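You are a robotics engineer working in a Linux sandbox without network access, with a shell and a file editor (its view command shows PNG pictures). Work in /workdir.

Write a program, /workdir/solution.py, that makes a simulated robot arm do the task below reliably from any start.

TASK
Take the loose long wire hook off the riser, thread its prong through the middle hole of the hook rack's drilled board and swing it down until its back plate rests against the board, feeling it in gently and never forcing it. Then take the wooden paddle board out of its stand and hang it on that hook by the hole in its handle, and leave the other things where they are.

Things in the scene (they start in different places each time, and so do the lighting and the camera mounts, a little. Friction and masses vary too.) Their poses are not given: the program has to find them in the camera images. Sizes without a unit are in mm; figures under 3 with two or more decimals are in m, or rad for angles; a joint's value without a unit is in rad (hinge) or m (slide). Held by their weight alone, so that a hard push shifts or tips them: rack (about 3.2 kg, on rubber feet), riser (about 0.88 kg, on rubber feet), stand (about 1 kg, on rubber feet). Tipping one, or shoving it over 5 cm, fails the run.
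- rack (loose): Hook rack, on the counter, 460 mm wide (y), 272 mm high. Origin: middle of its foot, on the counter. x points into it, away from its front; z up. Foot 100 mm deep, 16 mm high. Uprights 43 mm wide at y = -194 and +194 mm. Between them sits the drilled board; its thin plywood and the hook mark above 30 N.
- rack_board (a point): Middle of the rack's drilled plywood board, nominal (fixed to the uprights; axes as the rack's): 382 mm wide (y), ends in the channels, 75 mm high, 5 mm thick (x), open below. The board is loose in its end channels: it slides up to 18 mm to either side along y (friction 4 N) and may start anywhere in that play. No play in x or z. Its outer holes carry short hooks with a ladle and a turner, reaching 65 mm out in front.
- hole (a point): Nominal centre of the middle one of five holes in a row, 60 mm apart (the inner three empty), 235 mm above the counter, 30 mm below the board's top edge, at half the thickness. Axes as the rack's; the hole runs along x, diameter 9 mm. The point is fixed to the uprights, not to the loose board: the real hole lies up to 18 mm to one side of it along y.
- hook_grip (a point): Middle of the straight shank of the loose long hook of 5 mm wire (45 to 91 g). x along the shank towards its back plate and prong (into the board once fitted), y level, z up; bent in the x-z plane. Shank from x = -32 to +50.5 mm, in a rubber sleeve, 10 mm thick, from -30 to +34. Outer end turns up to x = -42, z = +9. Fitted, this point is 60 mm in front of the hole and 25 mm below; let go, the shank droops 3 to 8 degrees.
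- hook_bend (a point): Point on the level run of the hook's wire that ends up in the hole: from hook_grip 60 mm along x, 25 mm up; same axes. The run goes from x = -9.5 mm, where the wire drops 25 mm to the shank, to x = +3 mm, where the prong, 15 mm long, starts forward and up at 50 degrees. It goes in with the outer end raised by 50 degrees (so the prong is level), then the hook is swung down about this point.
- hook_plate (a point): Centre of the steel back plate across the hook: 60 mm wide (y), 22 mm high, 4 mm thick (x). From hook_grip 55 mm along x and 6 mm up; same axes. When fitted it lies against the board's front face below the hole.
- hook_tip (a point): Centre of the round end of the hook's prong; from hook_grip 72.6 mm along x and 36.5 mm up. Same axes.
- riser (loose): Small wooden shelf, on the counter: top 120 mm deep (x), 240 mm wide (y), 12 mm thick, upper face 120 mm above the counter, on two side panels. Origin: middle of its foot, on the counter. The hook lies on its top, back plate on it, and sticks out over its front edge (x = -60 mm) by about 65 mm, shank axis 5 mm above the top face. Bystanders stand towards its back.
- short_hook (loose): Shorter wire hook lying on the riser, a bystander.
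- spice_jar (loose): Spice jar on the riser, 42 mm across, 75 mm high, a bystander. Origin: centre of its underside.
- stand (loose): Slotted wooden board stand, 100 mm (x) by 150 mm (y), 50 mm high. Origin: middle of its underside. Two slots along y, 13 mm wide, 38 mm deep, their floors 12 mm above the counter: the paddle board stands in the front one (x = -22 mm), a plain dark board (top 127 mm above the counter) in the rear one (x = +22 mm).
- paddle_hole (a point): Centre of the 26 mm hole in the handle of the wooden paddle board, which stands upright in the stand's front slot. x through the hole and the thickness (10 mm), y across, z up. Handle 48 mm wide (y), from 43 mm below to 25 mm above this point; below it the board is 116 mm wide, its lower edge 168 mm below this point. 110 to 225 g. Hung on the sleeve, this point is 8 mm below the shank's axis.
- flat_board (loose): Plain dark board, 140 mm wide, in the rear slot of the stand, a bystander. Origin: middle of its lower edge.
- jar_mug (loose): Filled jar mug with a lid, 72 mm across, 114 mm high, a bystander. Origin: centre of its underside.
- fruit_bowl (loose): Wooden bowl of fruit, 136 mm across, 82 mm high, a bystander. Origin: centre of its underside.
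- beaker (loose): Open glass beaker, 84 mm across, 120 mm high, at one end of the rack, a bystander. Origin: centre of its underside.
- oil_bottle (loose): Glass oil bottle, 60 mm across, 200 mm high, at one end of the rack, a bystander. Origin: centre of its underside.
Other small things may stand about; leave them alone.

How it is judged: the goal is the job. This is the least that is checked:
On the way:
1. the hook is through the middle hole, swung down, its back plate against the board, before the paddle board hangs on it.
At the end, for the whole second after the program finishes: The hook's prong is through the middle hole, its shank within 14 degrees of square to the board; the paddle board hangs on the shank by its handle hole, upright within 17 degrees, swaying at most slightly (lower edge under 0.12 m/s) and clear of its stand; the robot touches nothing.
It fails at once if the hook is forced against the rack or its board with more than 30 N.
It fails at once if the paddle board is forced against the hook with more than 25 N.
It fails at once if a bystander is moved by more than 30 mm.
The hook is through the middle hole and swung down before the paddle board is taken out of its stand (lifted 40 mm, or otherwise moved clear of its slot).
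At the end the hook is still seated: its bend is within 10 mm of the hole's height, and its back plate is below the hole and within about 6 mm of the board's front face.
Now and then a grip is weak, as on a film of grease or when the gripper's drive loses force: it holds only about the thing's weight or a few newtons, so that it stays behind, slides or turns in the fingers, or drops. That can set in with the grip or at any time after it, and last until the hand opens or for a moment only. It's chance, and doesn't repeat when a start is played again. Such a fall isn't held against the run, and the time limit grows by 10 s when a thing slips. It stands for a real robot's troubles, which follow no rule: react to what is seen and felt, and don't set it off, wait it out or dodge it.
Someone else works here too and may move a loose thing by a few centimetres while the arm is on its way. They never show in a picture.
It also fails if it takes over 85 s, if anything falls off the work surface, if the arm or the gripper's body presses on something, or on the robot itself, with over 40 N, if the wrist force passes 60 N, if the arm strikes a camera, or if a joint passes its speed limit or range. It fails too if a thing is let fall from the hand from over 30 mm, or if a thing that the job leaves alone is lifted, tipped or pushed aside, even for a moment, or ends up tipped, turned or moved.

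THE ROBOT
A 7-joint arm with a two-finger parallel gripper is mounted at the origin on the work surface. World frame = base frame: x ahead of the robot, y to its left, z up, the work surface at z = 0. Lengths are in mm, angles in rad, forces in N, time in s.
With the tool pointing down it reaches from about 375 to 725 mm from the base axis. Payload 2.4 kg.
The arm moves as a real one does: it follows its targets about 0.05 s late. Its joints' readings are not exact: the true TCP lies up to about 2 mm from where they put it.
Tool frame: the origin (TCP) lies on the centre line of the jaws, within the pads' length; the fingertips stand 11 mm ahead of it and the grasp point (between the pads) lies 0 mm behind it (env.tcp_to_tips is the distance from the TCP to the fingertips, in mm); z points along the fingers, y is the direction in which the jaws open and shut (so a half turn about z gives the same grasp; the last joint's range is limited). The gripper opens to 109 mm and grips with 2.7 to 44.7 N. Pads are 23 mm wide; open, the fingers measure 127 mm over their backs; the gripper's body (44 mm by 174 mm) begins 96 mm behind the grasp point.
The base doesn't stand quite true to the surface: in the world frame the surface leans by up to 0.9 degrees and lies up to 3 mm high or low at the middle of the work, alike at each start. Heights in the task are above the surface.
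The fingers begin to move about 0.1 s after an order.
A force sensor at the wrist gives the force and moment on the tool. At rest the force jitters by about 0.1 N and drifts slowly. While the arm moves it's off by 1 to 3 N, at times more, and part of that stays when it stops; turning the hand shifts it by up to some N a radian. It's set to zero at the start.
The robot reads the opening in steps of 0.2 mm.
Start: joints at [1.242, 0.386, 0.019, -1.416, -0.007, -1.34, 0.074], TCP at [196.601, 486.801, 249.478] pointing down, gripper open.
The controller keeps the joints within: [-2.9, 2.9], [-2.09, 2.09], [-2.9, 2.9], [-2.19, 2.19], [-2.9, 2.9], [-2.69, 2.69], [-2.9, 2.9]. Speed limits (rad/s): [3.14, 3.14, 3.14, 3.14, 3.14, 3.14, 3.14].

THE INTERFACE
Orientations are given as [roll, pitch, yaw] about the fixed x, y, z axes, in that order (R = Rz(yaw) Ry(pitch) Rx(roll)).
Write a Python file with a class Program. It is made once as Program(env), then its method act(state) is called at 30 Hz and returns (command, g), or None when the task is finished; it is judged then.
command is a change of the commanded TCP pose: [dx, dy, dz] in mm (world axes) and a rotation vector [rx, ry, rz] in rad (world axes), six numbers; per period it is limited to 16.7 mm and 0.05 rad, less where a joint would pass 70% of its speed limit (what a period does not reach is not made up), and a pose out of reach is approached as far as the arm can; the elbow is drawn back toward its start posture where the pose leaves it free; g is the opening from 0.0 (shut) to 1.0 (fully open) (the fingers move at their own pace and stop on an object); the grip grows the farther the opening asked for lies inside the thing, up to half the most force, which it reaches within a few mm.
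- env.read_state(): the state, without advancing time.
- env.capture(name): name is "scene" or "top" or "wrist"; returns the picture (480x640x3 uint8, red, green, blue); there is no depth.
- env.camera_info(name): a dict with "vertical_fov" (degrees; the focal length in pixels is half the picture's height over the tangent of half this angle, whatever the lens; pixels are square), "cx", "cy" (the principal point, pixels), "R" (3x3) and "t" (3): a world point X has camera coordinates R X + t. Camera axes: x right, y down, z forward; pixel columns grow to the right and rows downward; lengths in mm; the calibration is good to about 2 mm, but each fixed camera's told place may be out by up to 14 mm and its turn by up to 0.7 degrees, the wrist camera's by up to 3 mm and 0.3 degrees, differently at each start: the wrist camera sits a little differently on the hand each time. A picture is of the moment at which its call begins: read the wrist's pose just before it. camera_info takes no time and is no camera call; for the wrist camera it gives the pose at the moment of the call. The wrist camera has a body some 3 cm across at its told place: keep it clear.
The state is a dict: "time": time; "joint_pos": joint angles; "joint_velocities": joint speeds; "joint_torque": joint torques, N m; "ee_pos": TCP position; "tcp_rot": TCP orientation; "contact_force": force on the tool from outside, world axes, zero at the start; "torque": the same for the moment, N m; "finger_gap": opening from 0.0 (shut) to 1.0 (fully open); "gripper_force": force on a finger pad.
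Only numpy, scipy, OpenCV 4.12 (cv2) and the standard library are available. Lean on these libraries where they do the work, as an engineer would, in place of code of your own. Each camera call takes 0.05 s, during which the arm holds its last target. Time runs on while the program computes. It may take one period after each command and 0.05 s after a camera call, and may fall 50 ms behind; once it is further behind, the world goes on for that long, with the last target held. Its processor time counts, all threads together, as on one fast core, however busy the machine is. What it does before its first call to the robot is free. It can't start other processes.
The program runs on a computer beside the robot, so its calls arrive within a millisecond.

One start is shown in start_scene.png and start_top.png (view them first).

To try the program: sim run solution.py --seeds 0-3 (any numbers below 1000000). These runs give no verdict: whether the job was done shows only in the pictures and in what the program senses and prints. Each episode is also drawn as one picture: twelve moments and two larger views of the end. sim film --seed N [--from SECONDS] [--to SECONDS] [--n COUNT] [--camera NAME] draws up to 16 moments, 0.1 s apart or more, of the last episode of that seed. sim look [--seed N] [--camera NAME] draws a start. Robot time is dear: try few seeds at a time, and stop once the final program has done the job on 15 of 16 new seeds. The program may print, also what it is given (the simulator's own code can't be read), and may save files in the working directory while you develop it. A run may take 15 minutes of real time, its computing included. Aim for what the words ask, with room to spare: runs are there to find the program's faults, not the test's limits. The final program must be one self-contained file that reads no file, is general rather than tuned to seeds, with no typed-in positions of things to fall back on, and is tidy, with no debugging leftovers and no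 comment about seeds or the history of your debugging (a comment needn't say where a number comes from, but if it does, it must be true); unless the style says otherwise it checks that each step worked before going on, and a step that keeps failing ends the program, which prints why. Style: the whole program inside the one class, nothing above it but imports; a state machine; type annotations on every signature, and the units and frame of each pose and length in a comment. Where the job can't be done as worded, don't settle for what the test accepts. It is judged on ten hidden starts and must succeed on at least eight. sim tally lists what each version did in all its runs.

View /workdir/start_scene.png

View /workdir/start_top.png

```bash
cd /workdir; ls -la; sim --help; sim run --help; sim look --help; sim film --help; nproc; python3 -V
```

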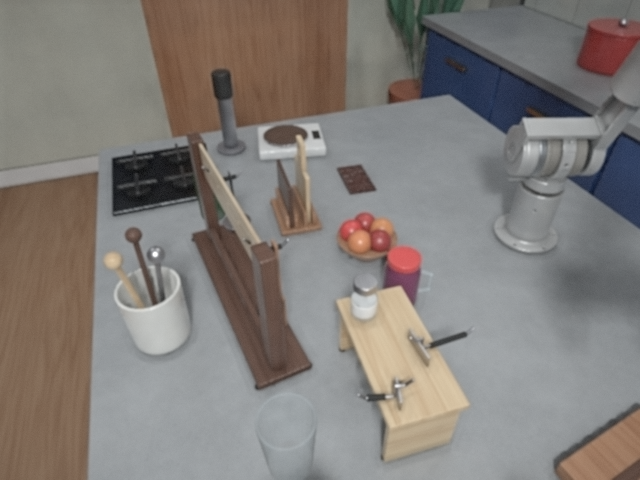

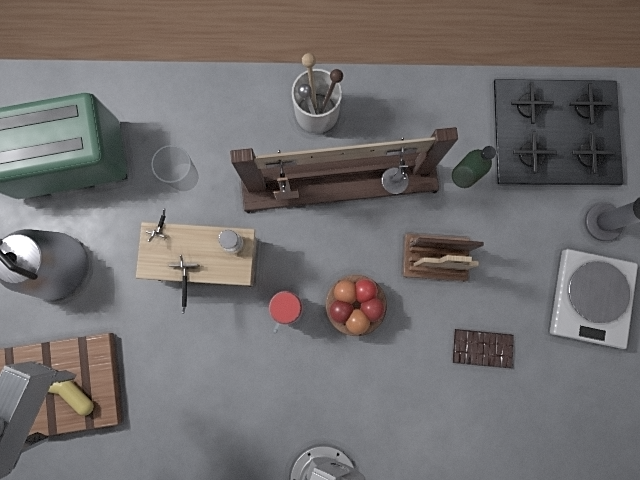

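```text
total 764
drwxr-xr-x  3 agent agent   4096 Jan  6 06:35 .
drwxr-xr-x 23 root  root    4096 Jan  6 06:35 ..
drwxr-xr-x  2 agent agent   4096 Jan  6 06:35 pics
-rw-r--r--  1 agent agent 364722 Jan  1  1970 start_scene.png
-rw-r--r--  1 agent agent 401408 Jan  1  1970 start_top.png
usage: sim [-h] {run,look,film,tally} ...

positional arguments:
  {run,look,film,tally}

options:
  -h, --help            show this help message and exit
usage: sim run [-h] [--seeds SEEDS] [--film] program

positional arguments:
  program

options:
  -h, --help     show this help message and exit
  --seeds SEEDS
  --film
usage: sim look [-h] [--seed SEED] [--camera CAMERA]

options:
  -h, --help       show this help message and exit
  --seed SEED
  --camera CAMERA
usage: sim film [-h] [--seed SEED] [--from START] [--to STOP] [--n N]
                [--camera CAMERA]

options:
  -h, --help       show this help message and exit
  --seed SEED
  --from START
  --to STOP
  --n N
  --camera CAMERA
4
Python 3.13.15
```

```bash
cd /workdir; for s in 0 1 2 3 4 5; do sim look --seed $s --camera top; done; sim look --seed 0 --camera wrist; sim look --seed 0; ls pics; sim tally; python3 -c "import cv2,scipy,numpy;print(cv2.__version__,scipy.__version__,numpy.__version__)"; pip list 2>/dev/null
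```

```text
picture: /workdir/pics/look_1.png
picture: /workdir/pics/look_2.png
picture: /workdir/pics/look_3.png
picture: /workdir/pics/look_4.png
picture: /workdir/pics/look_5.png
picture: /workdir/pics/look_6.png
picture: /workdir/pics/look_7.png
picture: /workdir/pics/look_8.png
look_1.png
look_2.png
look_3.png
look_4.png
look_5.png
look_6.png
look_7.png
look_8.png
no runs yet
4.12.0 1.16.1 2.3.5
```

```bash
cd /workdir; python3 -c "
import cv2,numpy as np
I=[cv2.imread(f'pics/look_{i}.png') for i in range(1,9)]
print([i.shape for i in I])
cv2.imwrite('m.png',np.vstack([np.hstack(I[i:i+2]) for i in range(0,8,2)]))"
```

View /workdir/m.png

```text
[(480, 640, 3), (480, 640, 3), (480, 640, 3), (480, 640, 3), (480, 640, 3), (480, 640, 3), (480, 640, 3), (480, 640, 3)]
```

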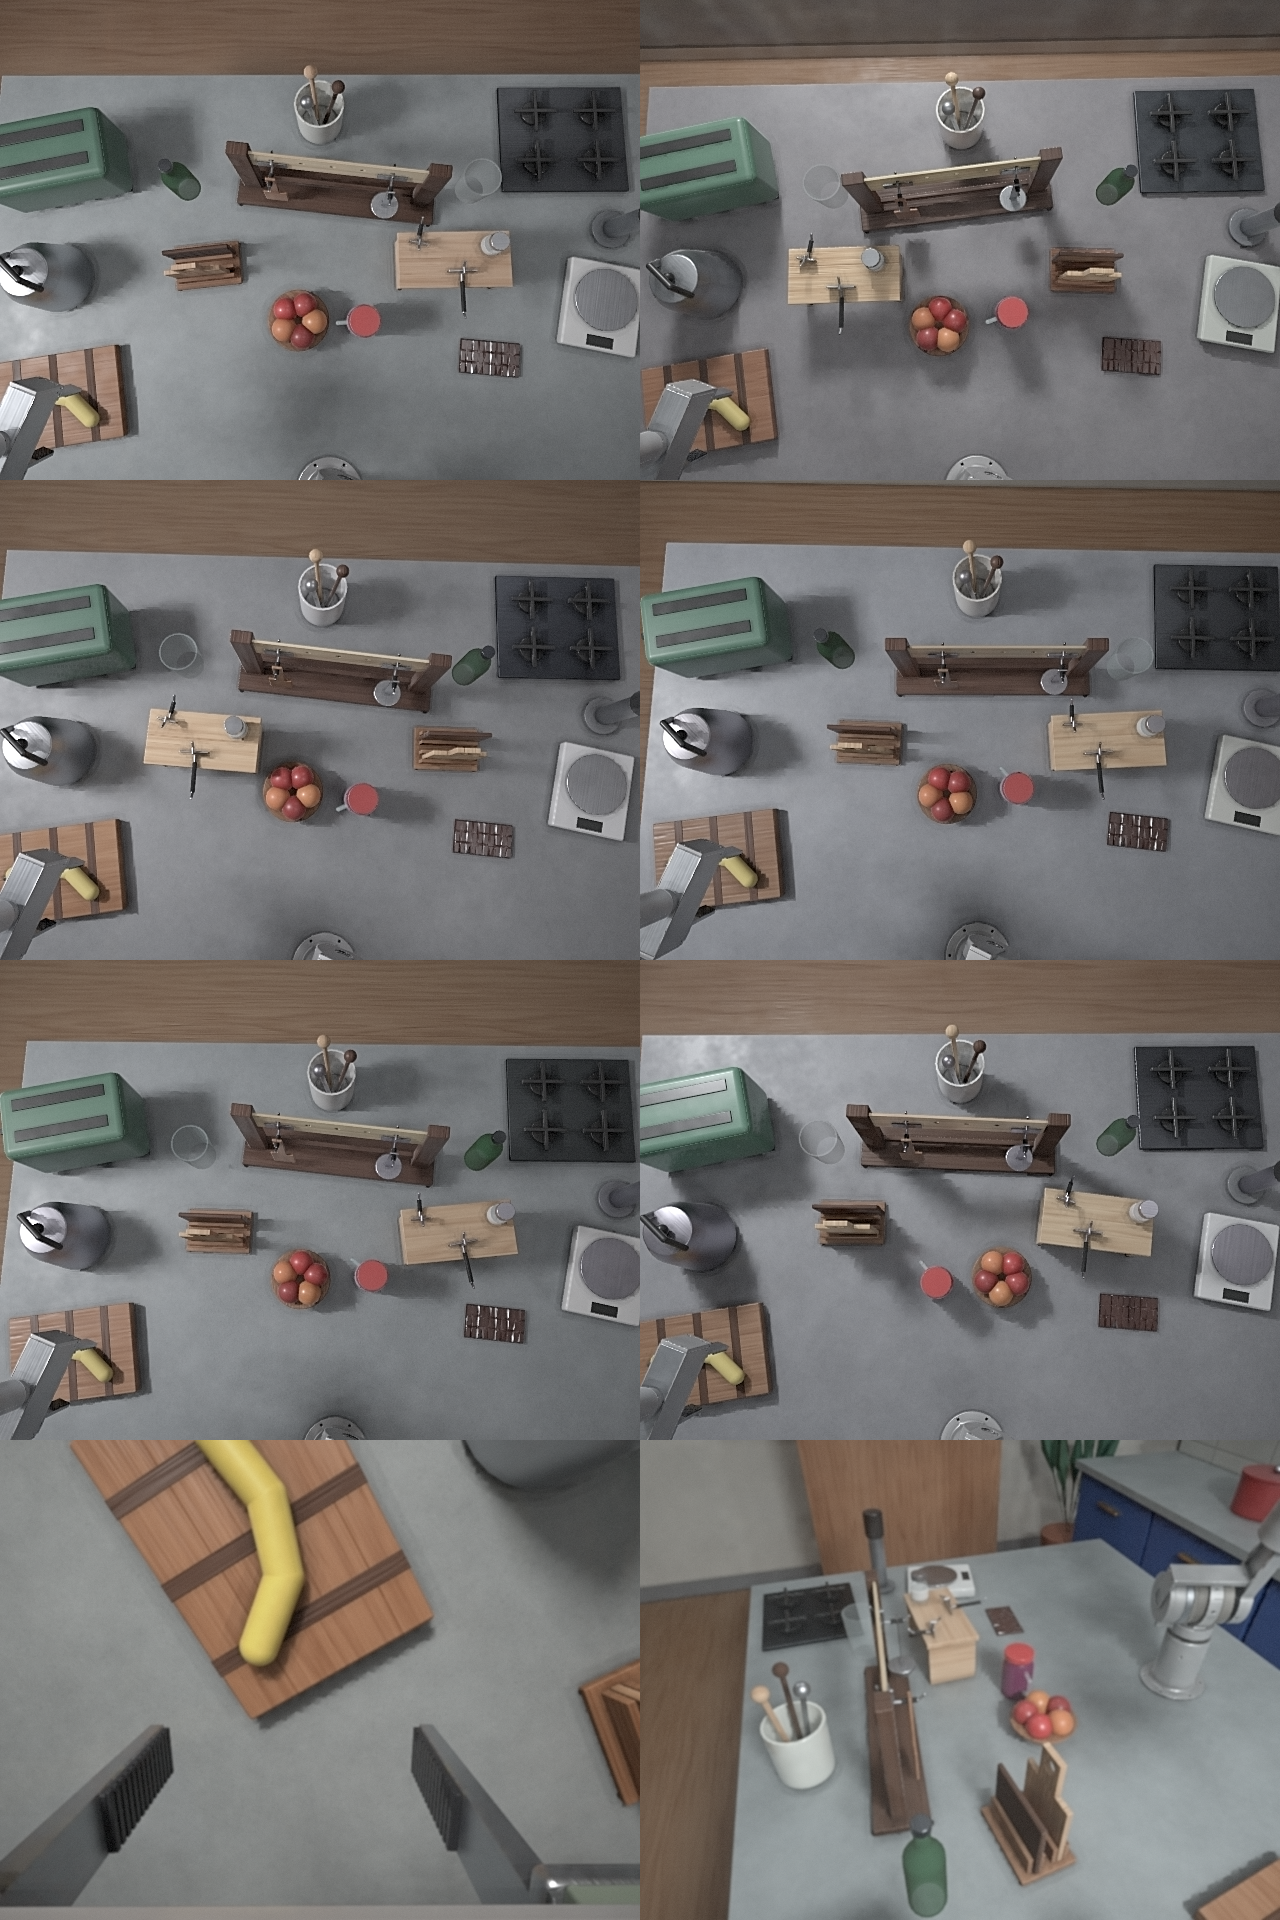

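```bash
cd /workdir; mkdir -p d; cat > p0.py <<'E'
import numpy as np, cv2, pickle, time
np.set_printoptions(precision=4,suppress=True)
class Program:
    def __init__(s,env):
        s.env=env
        st=env.read_state(); print(st); print(env.tcp_to_tips, [a for a in dir(env) if not a.startswith('_')])
        for n in ('scene','top','wrist'): print(n,env.camera_info(n))
    def act(s,st): return None
E
sim run p0.py --seeds 0; sim tally
```

```text
seed 0: ran (1.3 s)
  peaks (forces smoothed over 0.04 s; joint_speed as a share of its limit): {'wrist_N': 0.12, 'joint_speed': 0.0}
  printed:
    {'time': 0.0, 'joint_pos': array([ 1.2443,  0.3857,  0.0218, -1.4164, -0.0048, -1.3395,  0.0739]), 'joint_velocities': array([-0.0026, -0.0012, -0.0014,  0.0004,  0.0016,  0.0019,  0.0001]), 'joint_torque': array([ -0.2955, -24.0541,  -1.0866,  10.4287,  -0.3739,  -0.0299,
             0.0198]), 'ee_pos': array([193.5165, 488.1542, 249.2575]), 'tcp_rot': array([-3.138 ,  0.0002,  1.1917]), 'contact_force': array([0., 0., 0.]), 'torque': array([-0.0014, -0.0009, -0.002 ]), 'gripper_force': 0.0, 'finger_gap': 1.0009550045913682}
    11.0 ['MotionError', 'camera_info', 'capture', 'read_state', 'tcp_to_tips']
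    scene {'vertical_fov': 54.57859066035196, 'cx': 323.9287932118663, 'cy': 240.03180855721416, 'R': array([[-0.9505,  0.31  ,  0.0199],
           [ 0.1829,  0.6105, -0.7706],
           [-0.251 , -0.7288, -0.637 ]]), 't': array([ 483.0065,    9.451 , 1116.3216])}
    top {'vertical_fov': 46.94988020330492, 'cx': 329.3843118541627, 'cy': 242.31568772548357, 'R': array([[-0.013 , -0.9999,  0.0028],
           [-0.991 ,  0.0125, -0.1336],
           [ 0.1336, -0.0045, -0.991 ]]), 't': array([   5.8304,  554.6191, 1223.6155])}
    wrist {'vertical_fov': 59.49420412503539, 'cx': 317.61809285355497, 'cy': 240.22031815084526, 'R': array([[ 0.929 , -0.3701, -0.0039],
           [-0.3558, -0.8958,  0.2663],
           [-0.102 , -0.246 , -0.9639]]), 't': array([-11.5967, 471.3141, 562.2099])}
1 run
version 1, p0.py: 1 runs, on seeds 0; peak wrist force 0 N, highest fall 0 mm, largest shift of a thing to be left alone 0 mm
The program as it stands hasn't run.
```

```bash
cd /workdir; python3 -c "
import numpy as np
from scipy.spatial.transform import Rotation as Ro
np.set_printoptions(precision=4,suppress=True)
R=np.array([[ 0.929 , -0.3701, -0.0039],[-0.3558, -0.8958,  0.2663],[-0.102 , -0.246 , -0.9639]]);t=np.array([-11.5967, 471.3141, 562.2099])
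T=Ro.from_euler('xyz',[-3.138 ,  0.0002,  1.1917]).as_matrix();p=np.array([193.5165, 488.1542, 249.2575])
print(T.T@(-R.T@t-p));print(T.T@R.T)
R=np.array([[-0.9505,  0.31  ,  0.0199],[ 0.1829,  0.6105, -0.7706],[-0.251 , -0.7288, -0.637 ]]);print(-R.T@[ 483.0065,    9.451 , 1116.3216])
R=np.array([[-0.013 , -0.9999,  0.0028],[-0.991 ,  0.0125, -0.1336],[ 0.1336, -0.0045, -0.991 ]]);t=np.array([   5.8304,  554.6191, 1223.6155]);print(-R.T@t)
f=240/np.tan(np.radians(46.95/2))
def bp(u,v,z):
  d=R.T@[(u-329.4)/f,(v-242.3)/f,1];c=-R.T@t;return c+d*(z-c[2])/d[2]
print(bp(340,165,265),bp(464,300,125),bp(200,270,200),bp(298,320,80),bp(364,321,114),bp(330,485,0))
"; ls pics; python3 -c "
import cv2
a=cv2.imread('/workdir/pics/look_1.png');b=cv2.imread('/workdir/pics/look_2.png')
import numpy as np
cv2.imwrite('/workdir/m.png',np.vstack([cv2.resize(x[120:340,130:540],None,fx=3.5,fy=3.5,interpolation=cv2.INTER_CUBIC) for x in (a,b)]))"
```

View /workdir/m.png

```text
[  78.8478   13.5043 -167.1658]
[[-0.     -0.9639 -0.2661]
 [ 1.      0.     -0.0003]
 [ 0.0003 -0.2661  0.964 ]]
[737.5658 658.0733 708.768 ]
[ 386.2283    4.4033 1286.6837]
[672.0245 -22.3172 265.    ] [ 417.4164 -281.0089  125.    ] [480.8936 255.0359 200.    ] [380.2561  69.0087  80.    ] [376.5385 -71.4541 114.    ] [16.4778  4.2858  0.    ]
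look_1.png
look_2.png
look_3.png
look_4.png
look_5.png
look_6.png
look_7.png
look_8.png
```

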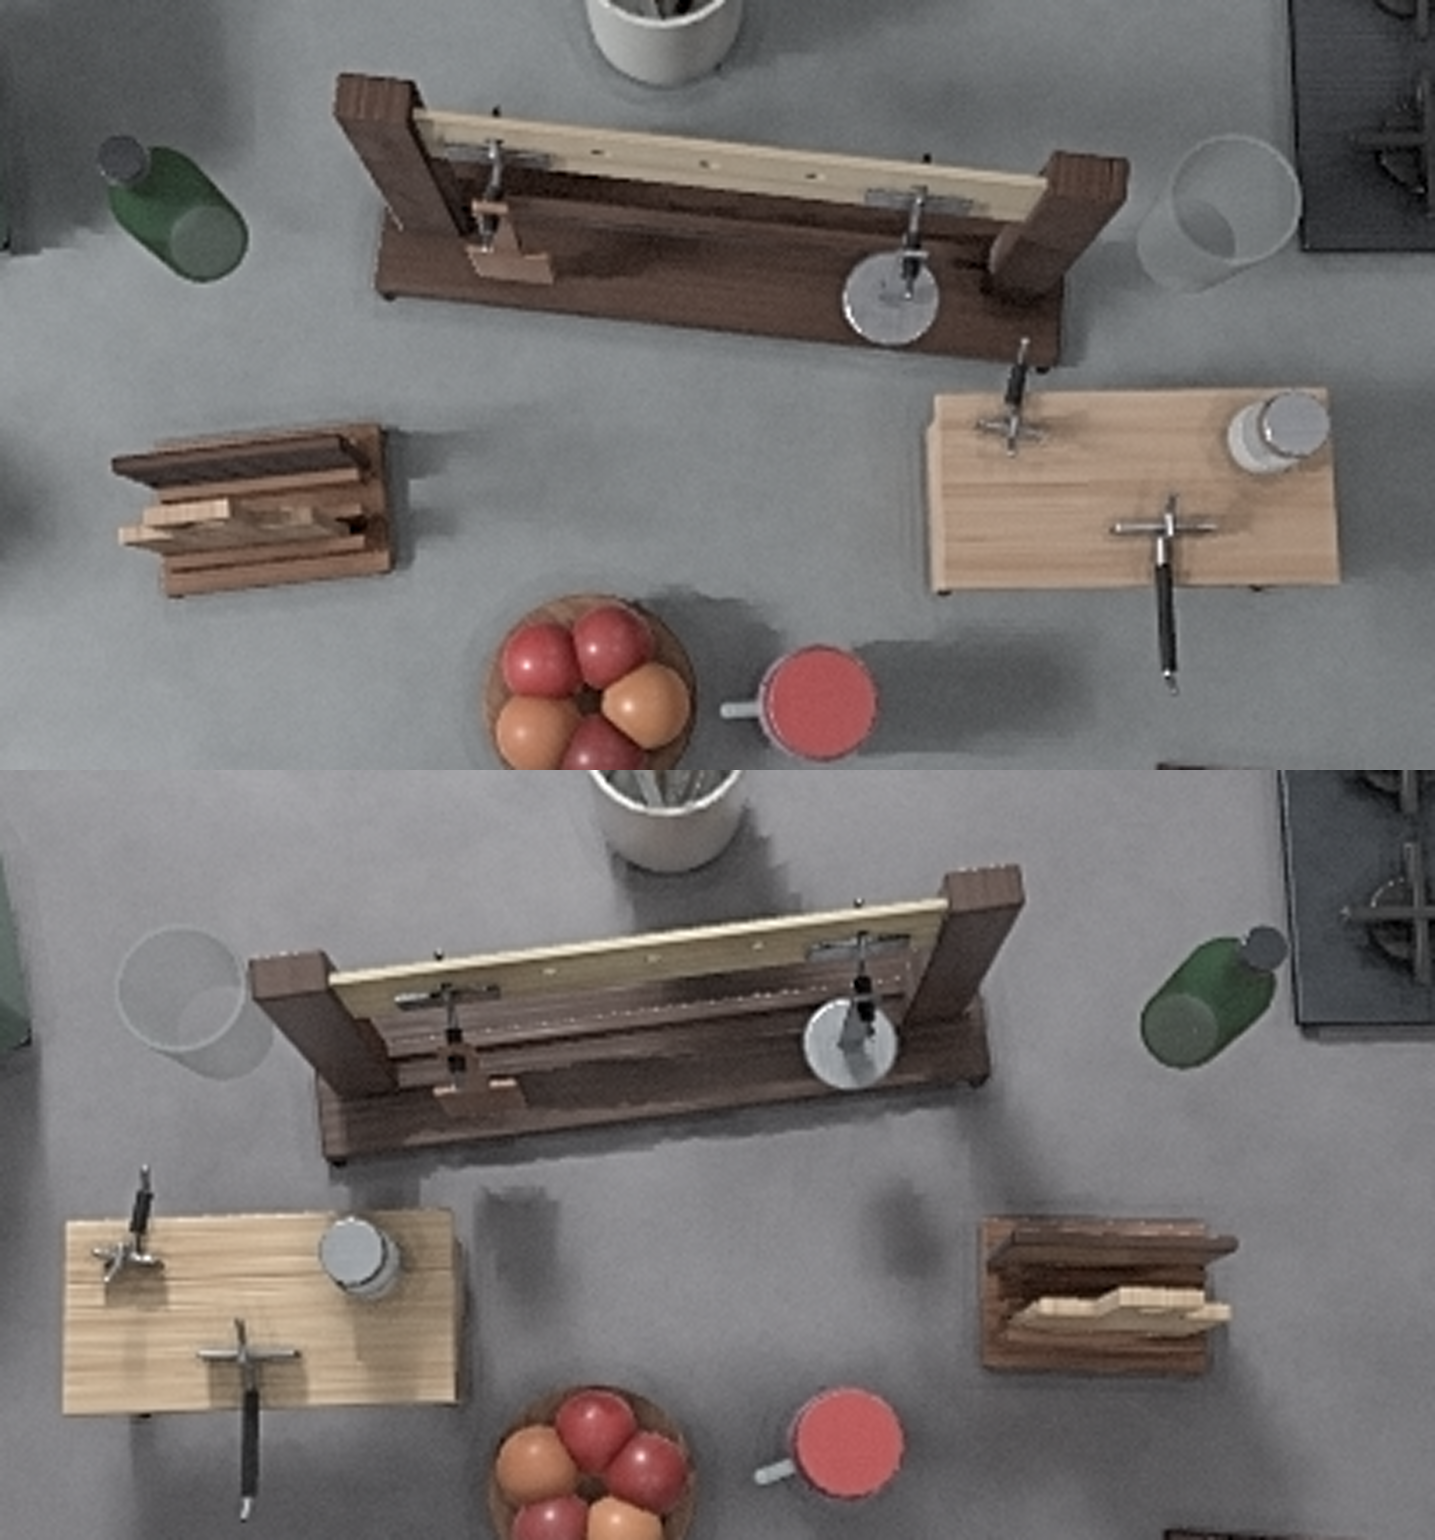

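```bash
cd /workdir; cat > p1.py <<'E'
import numpy as np, cv2, pickle
from scipy.spatial.transform import Rotation as Ro
np.set_printoptions(precision=3,suppress=True)
def tool(yaw,tilt): return Ro.from_euler('z',yaw)*Ro.from_euler('y',-np.radians(tilt))*Ro.from_euler('x',np.pi)
class Program:
    def __init__(s,env):
        s.env=env; s.st=env.read_state(); s.p=s.st['ee_pos'].copy(); s.R=Ro.from_euler('xyz',s.st['tcp_rot']); s.g=1.; s.log=[]; s.pics=[]; s.gen=s.run()
    def move(s,p,R,T):
        p0,R0=s.p.copy(),s.R; rv=(R*R0.inv()).as_rotvec(); n=int(T*30)
        for i in range(1,n+1):
            u=i/n; u=u**3*(10-15*u+6*u*u); pn=p0+(np.array(p)-p0)*u; Rn=Ro.from_rotvec(rv*u)*R0
            c=np.r_[pn-s.p,(Rn*s.R.inv()).as_rotvec()]; s.p,s.R=pn,Rn; yield c
        for i in range(12): yield np.zeros(6)
        print(s.st['time'],s.st['ee_pos']-s.p,(Ro.from_euler('xyz',s.st['tcp_rot'])*s.R.inv()).as_rotvec(),s.st['joint_pos'],s.st['contact_force'])
    def snap(s,n='wrist'):
        st=s.env.read_state(); ci=s.env.camera_info(n); s.pics.append((n,s.env.capture(n),ci,st))
    def run(s):
        s.snap('top');s.snap('scene');s.snap()
        yield from s.move([300,400,340],tool(.7,0),1.2)
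        yield from s.move([430,255,260],tool(0,30),1.5); s.snap()
        yield from s.move([450,255,215],tool(0,35),1); s.snap()
        yield from s.move([450,200,330],tool(0,35),1)
        yield from s.move([580,-20,270],tool(0,45),1.5); s.snap()
        yield from s.move([610,-20,250],tool(0,60),1); s.snap()
        yield from s.move([580,-20,290],tool(0,0),1.5); s.snap()
        yield from s.move([450,-280,260],tool(0,0),1.8); s.snap()
        yield from s.move([420,-280,200],tool(0,20),1); s.snap()
        yield from s.move([410,-280,165],tool(0,40),1); s.snap()
        s.g=0
        for i in range(40): yield np.zeros(6)
        s.snap()
        pickle.dump((s.log,s.pics),open('d/p1.pkl','wb'))
    def act(s,st):
        s.st=st; s.log.append((st,s.p.copy(),s.R.as_rotvec(),s.g))
        try: return next(s.gen),s.g
        except StopIteration: return None
E
sim run p1.py --seeds 0; python3 -c "
import pickle,cv2,numpy as np
l,p=pickle.load(open('d/p1.pkl','rb'))
I=[x[1][...,::-1] for x in p[3:]]
cv2.imwrite('m.png',np.vstack([np.hstack(I[i:i+3]) for i in range(0,9,3)]))"; ls pics
```

View /workdir/m.png

```text
seed 0: ran (19.73 s)
  peaks (forces smoothed over 0.04 s; joint_speed as a share of its limit): {'wrist_N': 1.58, 'joint_speed': 0.7}
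  printed:
    1.75 [2.164 0.065 1.056] [-0.001 -0.003 -0.001] [ 1.047  0.325 -0.074 -1.252  0.02  -1.564  0.278] [ 2.162 -0.696 -0.247]
    3.65 [2.269 0.379 0.254] [-0.    -0.    -0.002] [ 1.129  0.149 -0.317 -1.907 -0.479 -0.782  1.116] [ 3.107 -3.717  2.094]
    5.1 [ 3.076 -1.283  0.227] [-0.    -0.    -0.006] [ 1.163  0.23  -0.379 -2.037 -0.694 -0.562  1.352] [ 2.955 -3.702  2.625]
    6.55 [2.33  2.137 0.879] [ 0.001 -0.001  0.   ] [ 1.052  0.014 -0.304 -1.878 -0.539 -0.851  1.028] [ 2.622 -3.531  2.777]
    8.45 [ 2.856 -1.851  0.162] [ 0.001  0.    -0.007] [ 0.263  0.144 -0.244 -1.993  0.024 -0.224  0.021] [ 2.426 -3.703  3.599]
    9.9 [ 3.39  -0.278  0.234] [ 0.003 -0.    -0.004] [ 0.364  0.284 -0.374 -2.189 -0.131  0.365  0.218] [ 1.593 -3.645  4.297]
    11.85 [ 4.327 -0.085 -1.407] [-0.004 -0.033 -0.002] [-0.094  0.455  0.208 -1.194 -0.099 -1.469  0.103] [ 3.657 -3.899  0.13 ]
    14.1 [ 3.767 -1.726 -1.772] [-0.004 -0.032 -0.006] [-0.516  0.379  0.029 -1.4    0.001 -1.332 -0.483] [ 3.562 -3.539  0.356]
    15.55 [ 5.151 -0.76  -1.462] [-0.002 -0.033 -0.004] [-0.668  0.222  0.006 -1.845  0.322 -0.793 -0.854] [ 3.385 -3.956  1.495]
    17.0 [ 4.392 -0.147 -1.959] [ 0.001 -0.033 -0.005] [-0.986  0.227  0.084 -2.123  1.12  -0.601 -1.803] [ 2.866 -3.878  3.061]
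seed 0 drawn, picture: /workdir/pics/film_2_0.png
1 run
film_2_0.png
look_1.png
look_2.png
look_3.png
look_4.png
look_5.png
look_6.png
look_7.png
look_8.png
```

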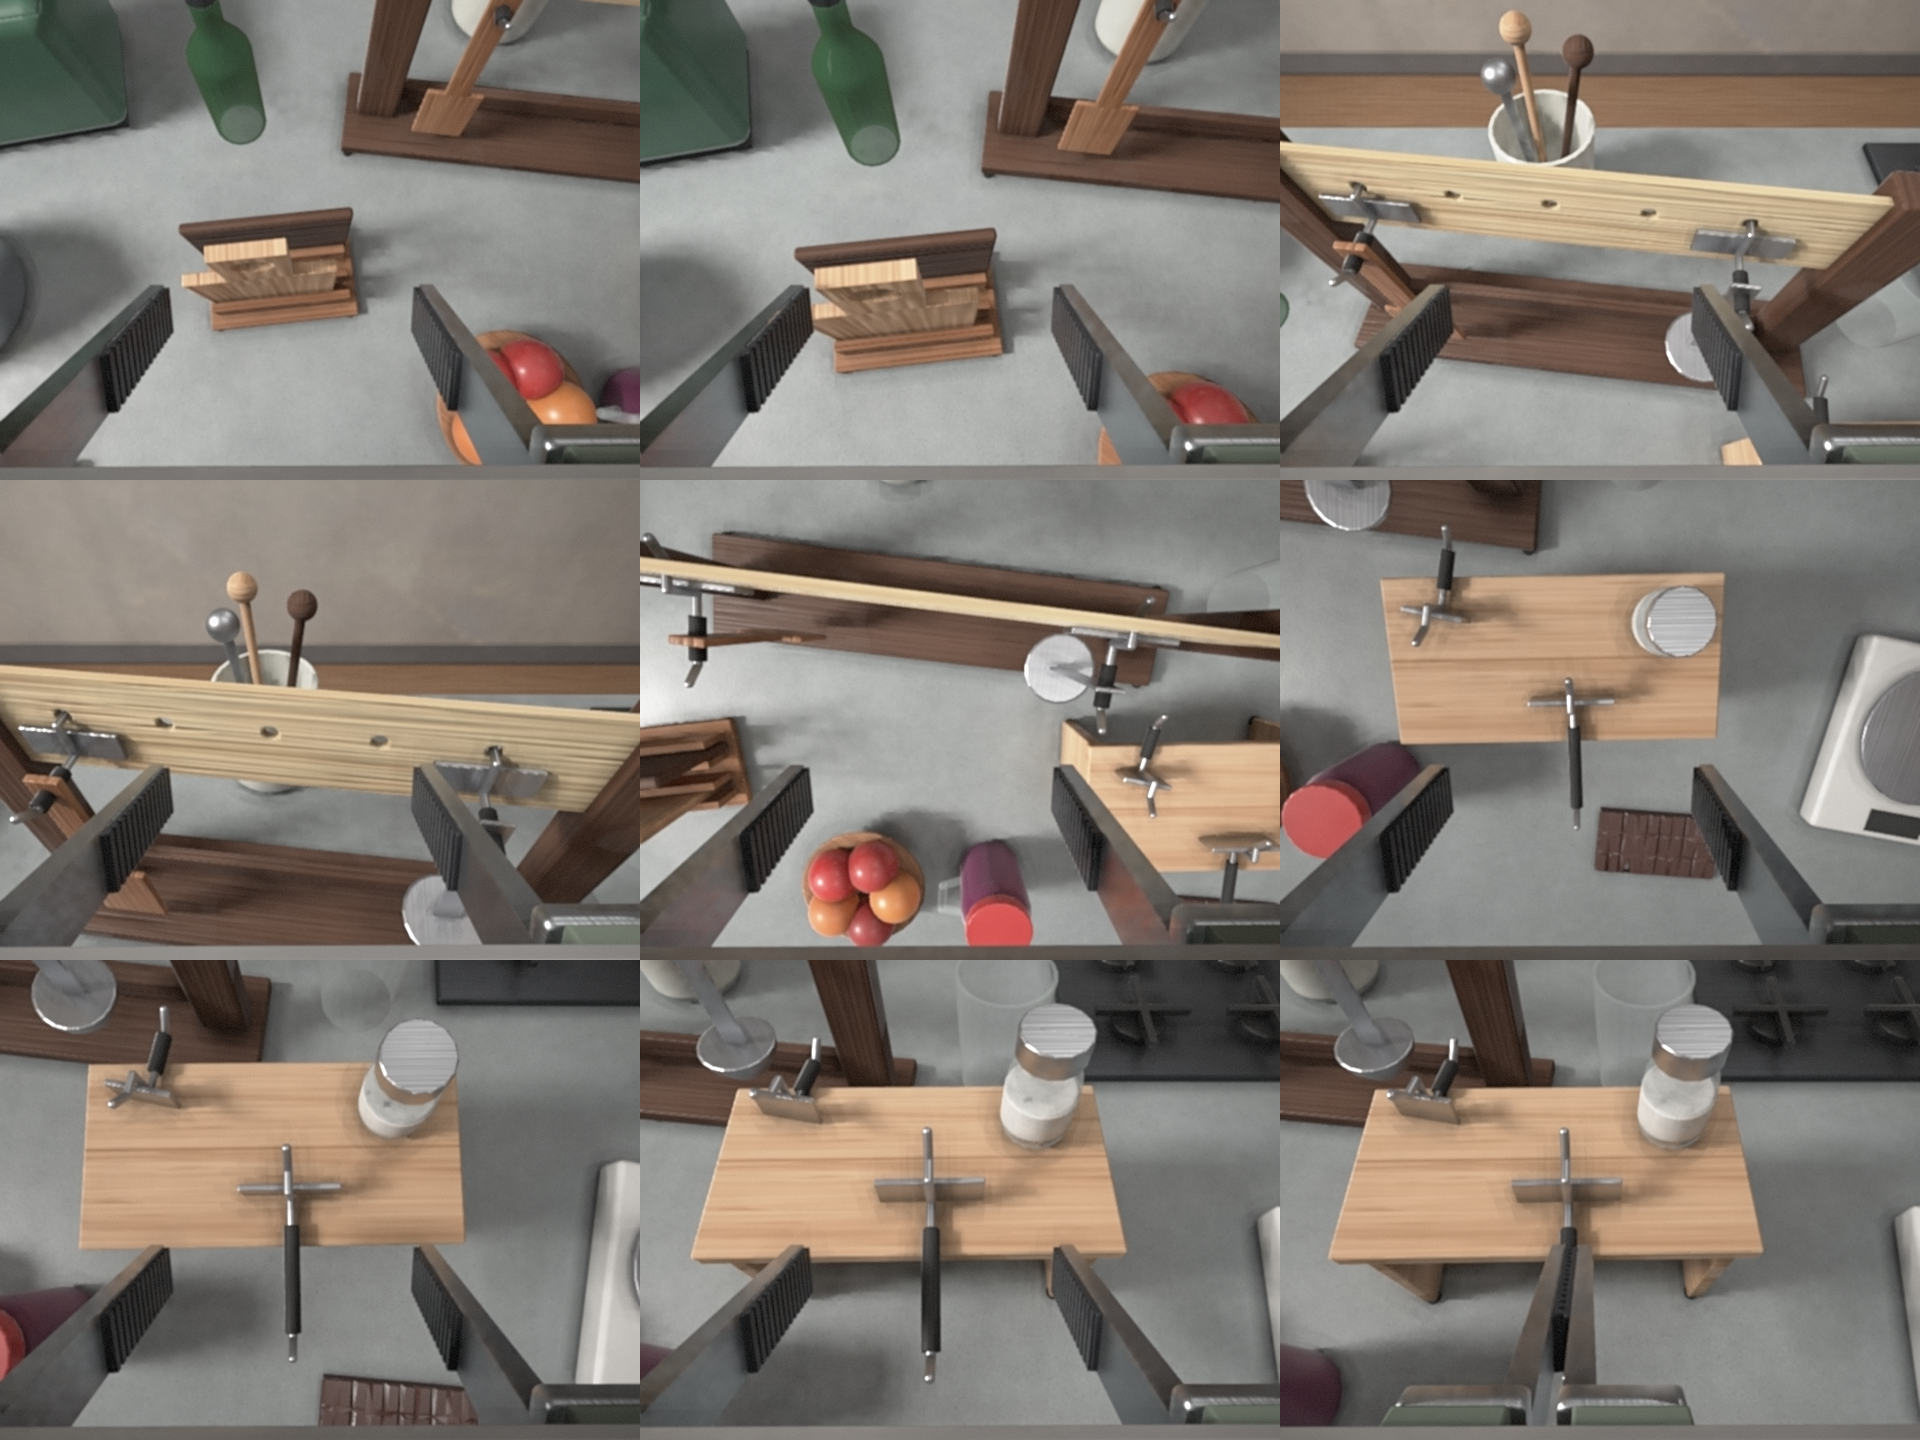

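```bash
cd /workdir; cat > kin.py <<'E'
import pickle,numpy as np
from scipy.spatial.transform import Rotation as Ro
from scipy.optimize import least_squares
np.set_printoptions(precision=3,suppress=True,linewidth=170)
def rz(a): c,s=np.cos(a),np.sin(a); return np.array([[c,-s,0],[s,c,0],[0,0,1]])
def ry(a): c,s=np.cos(a),np.sin(a); return np.array([[c,0,s],[0,1,0],[-s,0,c]])
def frames(q,sg):
    R=np.eye(3);o=[]
    for i in range(7):
        R=R@(rz if i%2==0 else ry)(q[i]*sg[i]);o.append(R)
    return o
if __name__=='__main__':
    import itertools
    l,p=pickle.load(open('d/p1.pkl','rb'))
    S=[x[0] for x in l[::6]]
    best=[]
    for sg in itertools.product([1,-1],repeat=3):
        sg=[1,1,sg[0],-1,sg[1],-1,sg[2]]
        D=Ro.from_matrix([frames(s['joint_pos'],sg)[-1].T@Ro.from_euler('xyz',s['tcp_rot']).as_matrix() for s in S])
        best.append(((D*D.mean().inv()).magnitude().max(),sg,D.mean().as_rotvec()))
    b=min(best,key=lambda x:x[0]);print(b);sg=b[1]
    A=[];B=[]
    for s in S:
        F=frames(s['joint_pos'],sg)
        A.append(np.hstack([np.eye(3)[:,2:],F[1][:,2:],F[2][:,:1],F[3][:,2:],F[3][:,:1],F[4][:,:1],F[5][:,2:],F[5][:,:1]]));B.append(s['ee_pos'])
    A=np.vstack(A);B=np.hstack(B);x=np.linalg.lstsq(A,B,rcond=None)[0];print(x,abs(A@x-B).max())
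    for st,pc,rc,g in l[95:125]+l[-45:-10]: print(round(st['time'],2),st['ee_pos']-pc,st['contact_force'],st['torque'],round(st['finger_gap']*109,1),st['gripper_force'])
E
python3 kin.py; python3 -c "
import pickle,cv2,numpy as np
l,p=pickle.load(open('d/p1.pkl','rb'))
f=lambda i,y,x:cv2.resize(p[i][1][y:y+160,x:x+240,::-1],None,fx=4,fy=4,interpolation=cv2.INTER_CUBIC)
cv2.imwrite('m.png',np.vstack([np.hstack([f(5,130,150),f(6,180,150)]),np.hstack([f(10,150,170),f(4,220,150)])]))"
```

View /workdir/m.png

View /workdir/pics/film_2_0.png

```text
(np.float64(8.335696741881356e-16), [1, 1, 1, -1, 1, -1, 1], array([ 0.   , -0.   ,  3.142]))
[246.905 478.778 -35.442 375.043  11.52   14.436 341.674 -15.288] 39.06663223330143
3.32 [ 3.981 -3.402  1.403] [ 3.393 -4.18   2.379] [-0.089  0.197 -0.112] 109.1 0.0
3.35 [ 3.728 -2.843  1.24 ] [ 3.148 -4.012  2.496] [-0.086  0.193 -0.104] 109.1 0.0
3.38 [ 3.46  -2.268  1.108] [ 3.197 -3.805  2.227] [-0.077  0.193 -0.105] 109.1 0.0
3.42 [ 3.202 -1.678  0.987] [ 2.944 -3.774  2.444] [-0.078  0.194 -0.107] 109.1 0.0
3.45 [ 2.894 -1.075  0.864] [ 3.068 -3.714  2.589] [-0.08   0.192 -0.099] 109.1 0.0
3.48 [ 2.533 -0.454  0.739] [ 3.163 -3.406  2.357] [-0.075  0.205 -0.104] 109.1 0.0
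3.52 [2.194 0.241 0.669] [ 3.317 -3.502  2.163] [-0.078  0.197 -0.105] 109.1 0.0
3.55 [1.892 0.859 0.511] [ 2.756 -2.962  1.984] [-0.009  0.241 -0.063] 109.1 0.0
3.58 [1.985 0.758 0.43 ] [ 3.2   -3.55   2.198] [-0.064  0.194 -0.089] 109.1 0.0
3.62 [2.171 0.542 0.38 ] [ 3.179 -3.794  2.1  ] [-0.085  0.194 -0.107] 109.1 0.0
3.65 [2.269 0.379 0.254] [ 3.107 -3.717  2.094] [-0.076  0.205 -0.098] 109.1 0.0
3.73 [ 2.51  -0.151  0.113] [ 3.222 -3.694  2.243] [-0.076  0.199 -0.106] 109.1 0.0
3.77 [ 2.581 -0.343  0.11 ] [ 3.291 -3.696  2.307] [-0.079  0.19  -0.097] 109.1 0.0
3.8 [ 2.57  -0.55   0.281] [ 3.336 -3.688  2.461] [-0.069  0.191 -0.097] 109.1 0.0
3.83 [ 2.483 -0.815  0.537] [ 3.282 -3.88   2.479] [-0.082  0.194 -0.106] 109.1 0.0
3.87 [ 2.406 -1.031  0.951] [ 3.293 -3.71   2.35 ] [-0.078  0.195 -0.097] 109.1 0.0
3.9 [ 2.376 -1.086  1.602] [ 3.263 -3.886  2.42 ] [-0.083  0.184 -0.109] 109.1 0.0
3.93 [ 2.311 -1.175  2.096] [ 2.905 -3.476  2.393] [-0.081  0.187 -0.094] 109.1 0.0
3.97 [ 2.142 -1.139  2.508] [ 3.108 -3.854  2.524] [-0.087  0.187 -0.109] 109.1 0.0
4.0 [ 1.892 -0.885  2.873] [ 2.752 -3.385  2.636] [-0.072  0.193 -0.106] 109.1 0.0
4.03 [ 1.757 -0.734  3.142] [ 2.728 -3.157  2.915] [-0.047  0.211 -0.08 ] 109.1 0.0
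4.07 [ 1.758 -1.006  3.403] [ 3.199 -3.84   3.252] [-0.069  0.197 -0.102] 109.1 0.0
4.1 [ 1.759 -1.317  3.617] [ 3.349 -4.08   2.657] [-0.081  0.197 -0.107] 109.1 0.0
4.13 [ 1.755 -1.533  3.809] [ 3.251 -4.779  2.545] [-0.083  0.202 -0.11 ] 109.1 0.0
4.17 [ 1.721 -1.627  3.931] [ 3.061 -4.313  2.592] [-0.073  0.213 -0.104] 109.1 0.0
4.2 [ 1.708 -1.703  4.009] [ 3.526 -4.07   3.04 ] [-0.069  0.205 -0.103] 109.1 0.0
4.23 [ 1.691 -1.8    3.963] [ 3.144 -4.252  2.834] [-0.082  0.21  -0.111] 109.1 0.0
4.27 [ 1.72  -1.845  3.877] [ 3.29  -4.112  2.734] [-0.073  0.218 -0.106] 109.1 0.0
4.3 [ 1.736 -1.864  3.729] [ 3.344 -3.874  2.674] [-0.067  0.225 -0.115] 109.1 0.0
4.33 [ 1.829 -1.92   3.517] [ 2.858 -3.695  2.512] [-0.076  0.232 -0.102] 109.1 0.0
16.87 [ 3.041 -2.328 -1.598] [ 2.966 -3.851  3.302] [-0.05   0.287 -0.124] 109.1 0.0
16.9 [ 3.305 -1.783 -1.723] [ 3.189 -3.803  3.263] [-0.055  0.29  -0.128] 109.1 0.0
16.93 [ 3.595 -1.222 -1.87 ] [ 3.045 -4.09   3.081] [-0.061  0.298 -0.125] 109.1 0.0
16.97 [ 3.919 -0.655 -1.969] [ 2.503 -3.942  3.107] [-0.052  0.306 -0.119] 109.1 0.0
17.0 [ 4.392 -0.147 -1.959] [ 2.866 -3.878  3.061] [-0.054  0.3   -0.127] 109.1 0.0
17.08 [ 4.989  0.329 -1.821] [ 2.919 -3.602  3.553] [-0.046  0.282 -0.106] 109.1 0.0
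17.12 [ 5.039  0.275 -1.762] [ 2.891 -3.504  3.523] [-0.043  0.285 -0.114] 109.1 0.0
17.15 [ 4.952  0.029 -1.737] [ 2.649 -3.591  3.428] [-0.05   0.291 -0.119] 109.1 0.0
17.18 [ 4.852 -0.256 -1.706] [ 2.669 -3.573  3.221] [-0.051  0.295 -0.121] 107.3 0.0
17.22 [ 4.709 -0.54  -1.677] [ 2.801 -3.698  3.102] [-0.052  0.291 -0.123] 104.1 0.0
17.25 [ 4.565 -0.837 -1.624] [ 2.625 -3.733  3.259] [-0.054  0.294 -0.111] 99.9 0.0
17.28 [ 4.348 -1.198 -1.605] [ 2.823 -3.639  3.192] [-0.056  0.294 -0.118] 95.4 0.0
17.32 [ 4.105 -1.623 -1.594] [ 2.691 -3.712  3.252] [-0.055  0.289 -0.115] 90.8 0.0
17.35 [ 3.903 -1.868 -1.621] [ 2.75  -3.882  3.051] [-0.062  0.294 -0.12 ] 86.0 0.0
17.38 [ 3.826 -2.085 -1.567] [ 2.801 -3.97   3.096] [-0.066  0.299 -0.124] 80.9 0.0
17.42 [ 3.804 -2.076 -1.573] [ 2.732 -3.898  2.986] [-0.06   0.294 -0.125] 76.1 0.0
17.45 [ 3.943 -1.945 -1.537] [ 2.638 -3.951  3.068] [-0.062  0.3   -0.127] 71.3 0.0
17.48 [ 4.113 -1.801 -1.492] [ 2.788 -3.887  2.888] [-0.063  0.3   -0.126] 66.2 0.0
17.52 [ 4.319 -1.495 -1.497] [ 2.961 -3.581  2.882] [-0.048  0.28  -0.111] 61.4 0.0
17.55 [ 4.375 -1.452 -1.456] [ 2.822 -3.718  2.887] [-0.055  0.3   -0.118] 56.6 0.0
17.58 [ 4.399 -1.435 -1.462] [ 2.685 -3.834  2.94 ] [-0.061  0.296 -0.121] 51.6 0.0
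17.62 [ 4.351 -1.512 -1.462] [ 2.732 -3.762  2.893] [-0.058  0.3   -0.12 ] 46.8 0.0
17.65 [ 4.323 -1.551 -1.465] [ 2.621 -3.93   2.806] [-0.066  0.304 -0.12 ] 41.7 0.0
17.68 [ 4.32  -1.531 -1.471] [ 2.54  -3.806  2.928] [-0.061  0.303 -0.12 ] 36.9 0.0
17.72 [ 4.33  -1.535 -1.468] [ 2.546 -3.674  2.888] [-0.063  0.303 -0.123] 32.1 0.0
17.75 [ 4.34  -1.534 -1.44 ] [ 2.639 -3.81   2.897] [-0.062  0.299 -0.121] 27.0 0.0
17.78 [ 4.354 -1.526 -1.47 ] [ 2.643 -3.834  2.945] [-0.059  0.299 -0.116] 22.2 0.0
17.82 [ 4.329 -1.532 -1.453] [ 2.573 -3.84   2.979] [-0.057  0.309 -0.125] 17.4 0.0
17.85 [ 4.344 -1.553 -1.445] [ 2.607 -3.753  2.821] [-0.059  0.306 -0.118] 12.4 0.0
17.88 [ 4.331 -1.536 -1.458] [ 2.597 -3.792  2.932] [-0.065  0.305 -0.124] 7.6 0.0
17.92 [ 4.354 -1.521 -1.447] [ 2.611 -3.796  2.978] [-0.056  0.301 -0.119] 3.7 0.0
17.95 [ 4.341 -1.52  -1.446] [ 2.613 -3.772  2.933] [-0.057  0.301 -0.119] 1.8 0.0
17.98 [ 4.326 -1.534 -1.466] [ 2.615 -3.79   2.907] [-0.056  0.302 -0.122] 0.9 0.0
18.02 [ 4.331 -1.545 -1.444] [ 2.548 -3.802  2.882] [-0.062  0.302 -0.122] 0.5 0.0
18.05 [ 4.344 -1.523 -1.454] [ 2.668 -3.818  2.973] [-0.058  0.306 -0.123] 0.5 0.0
```

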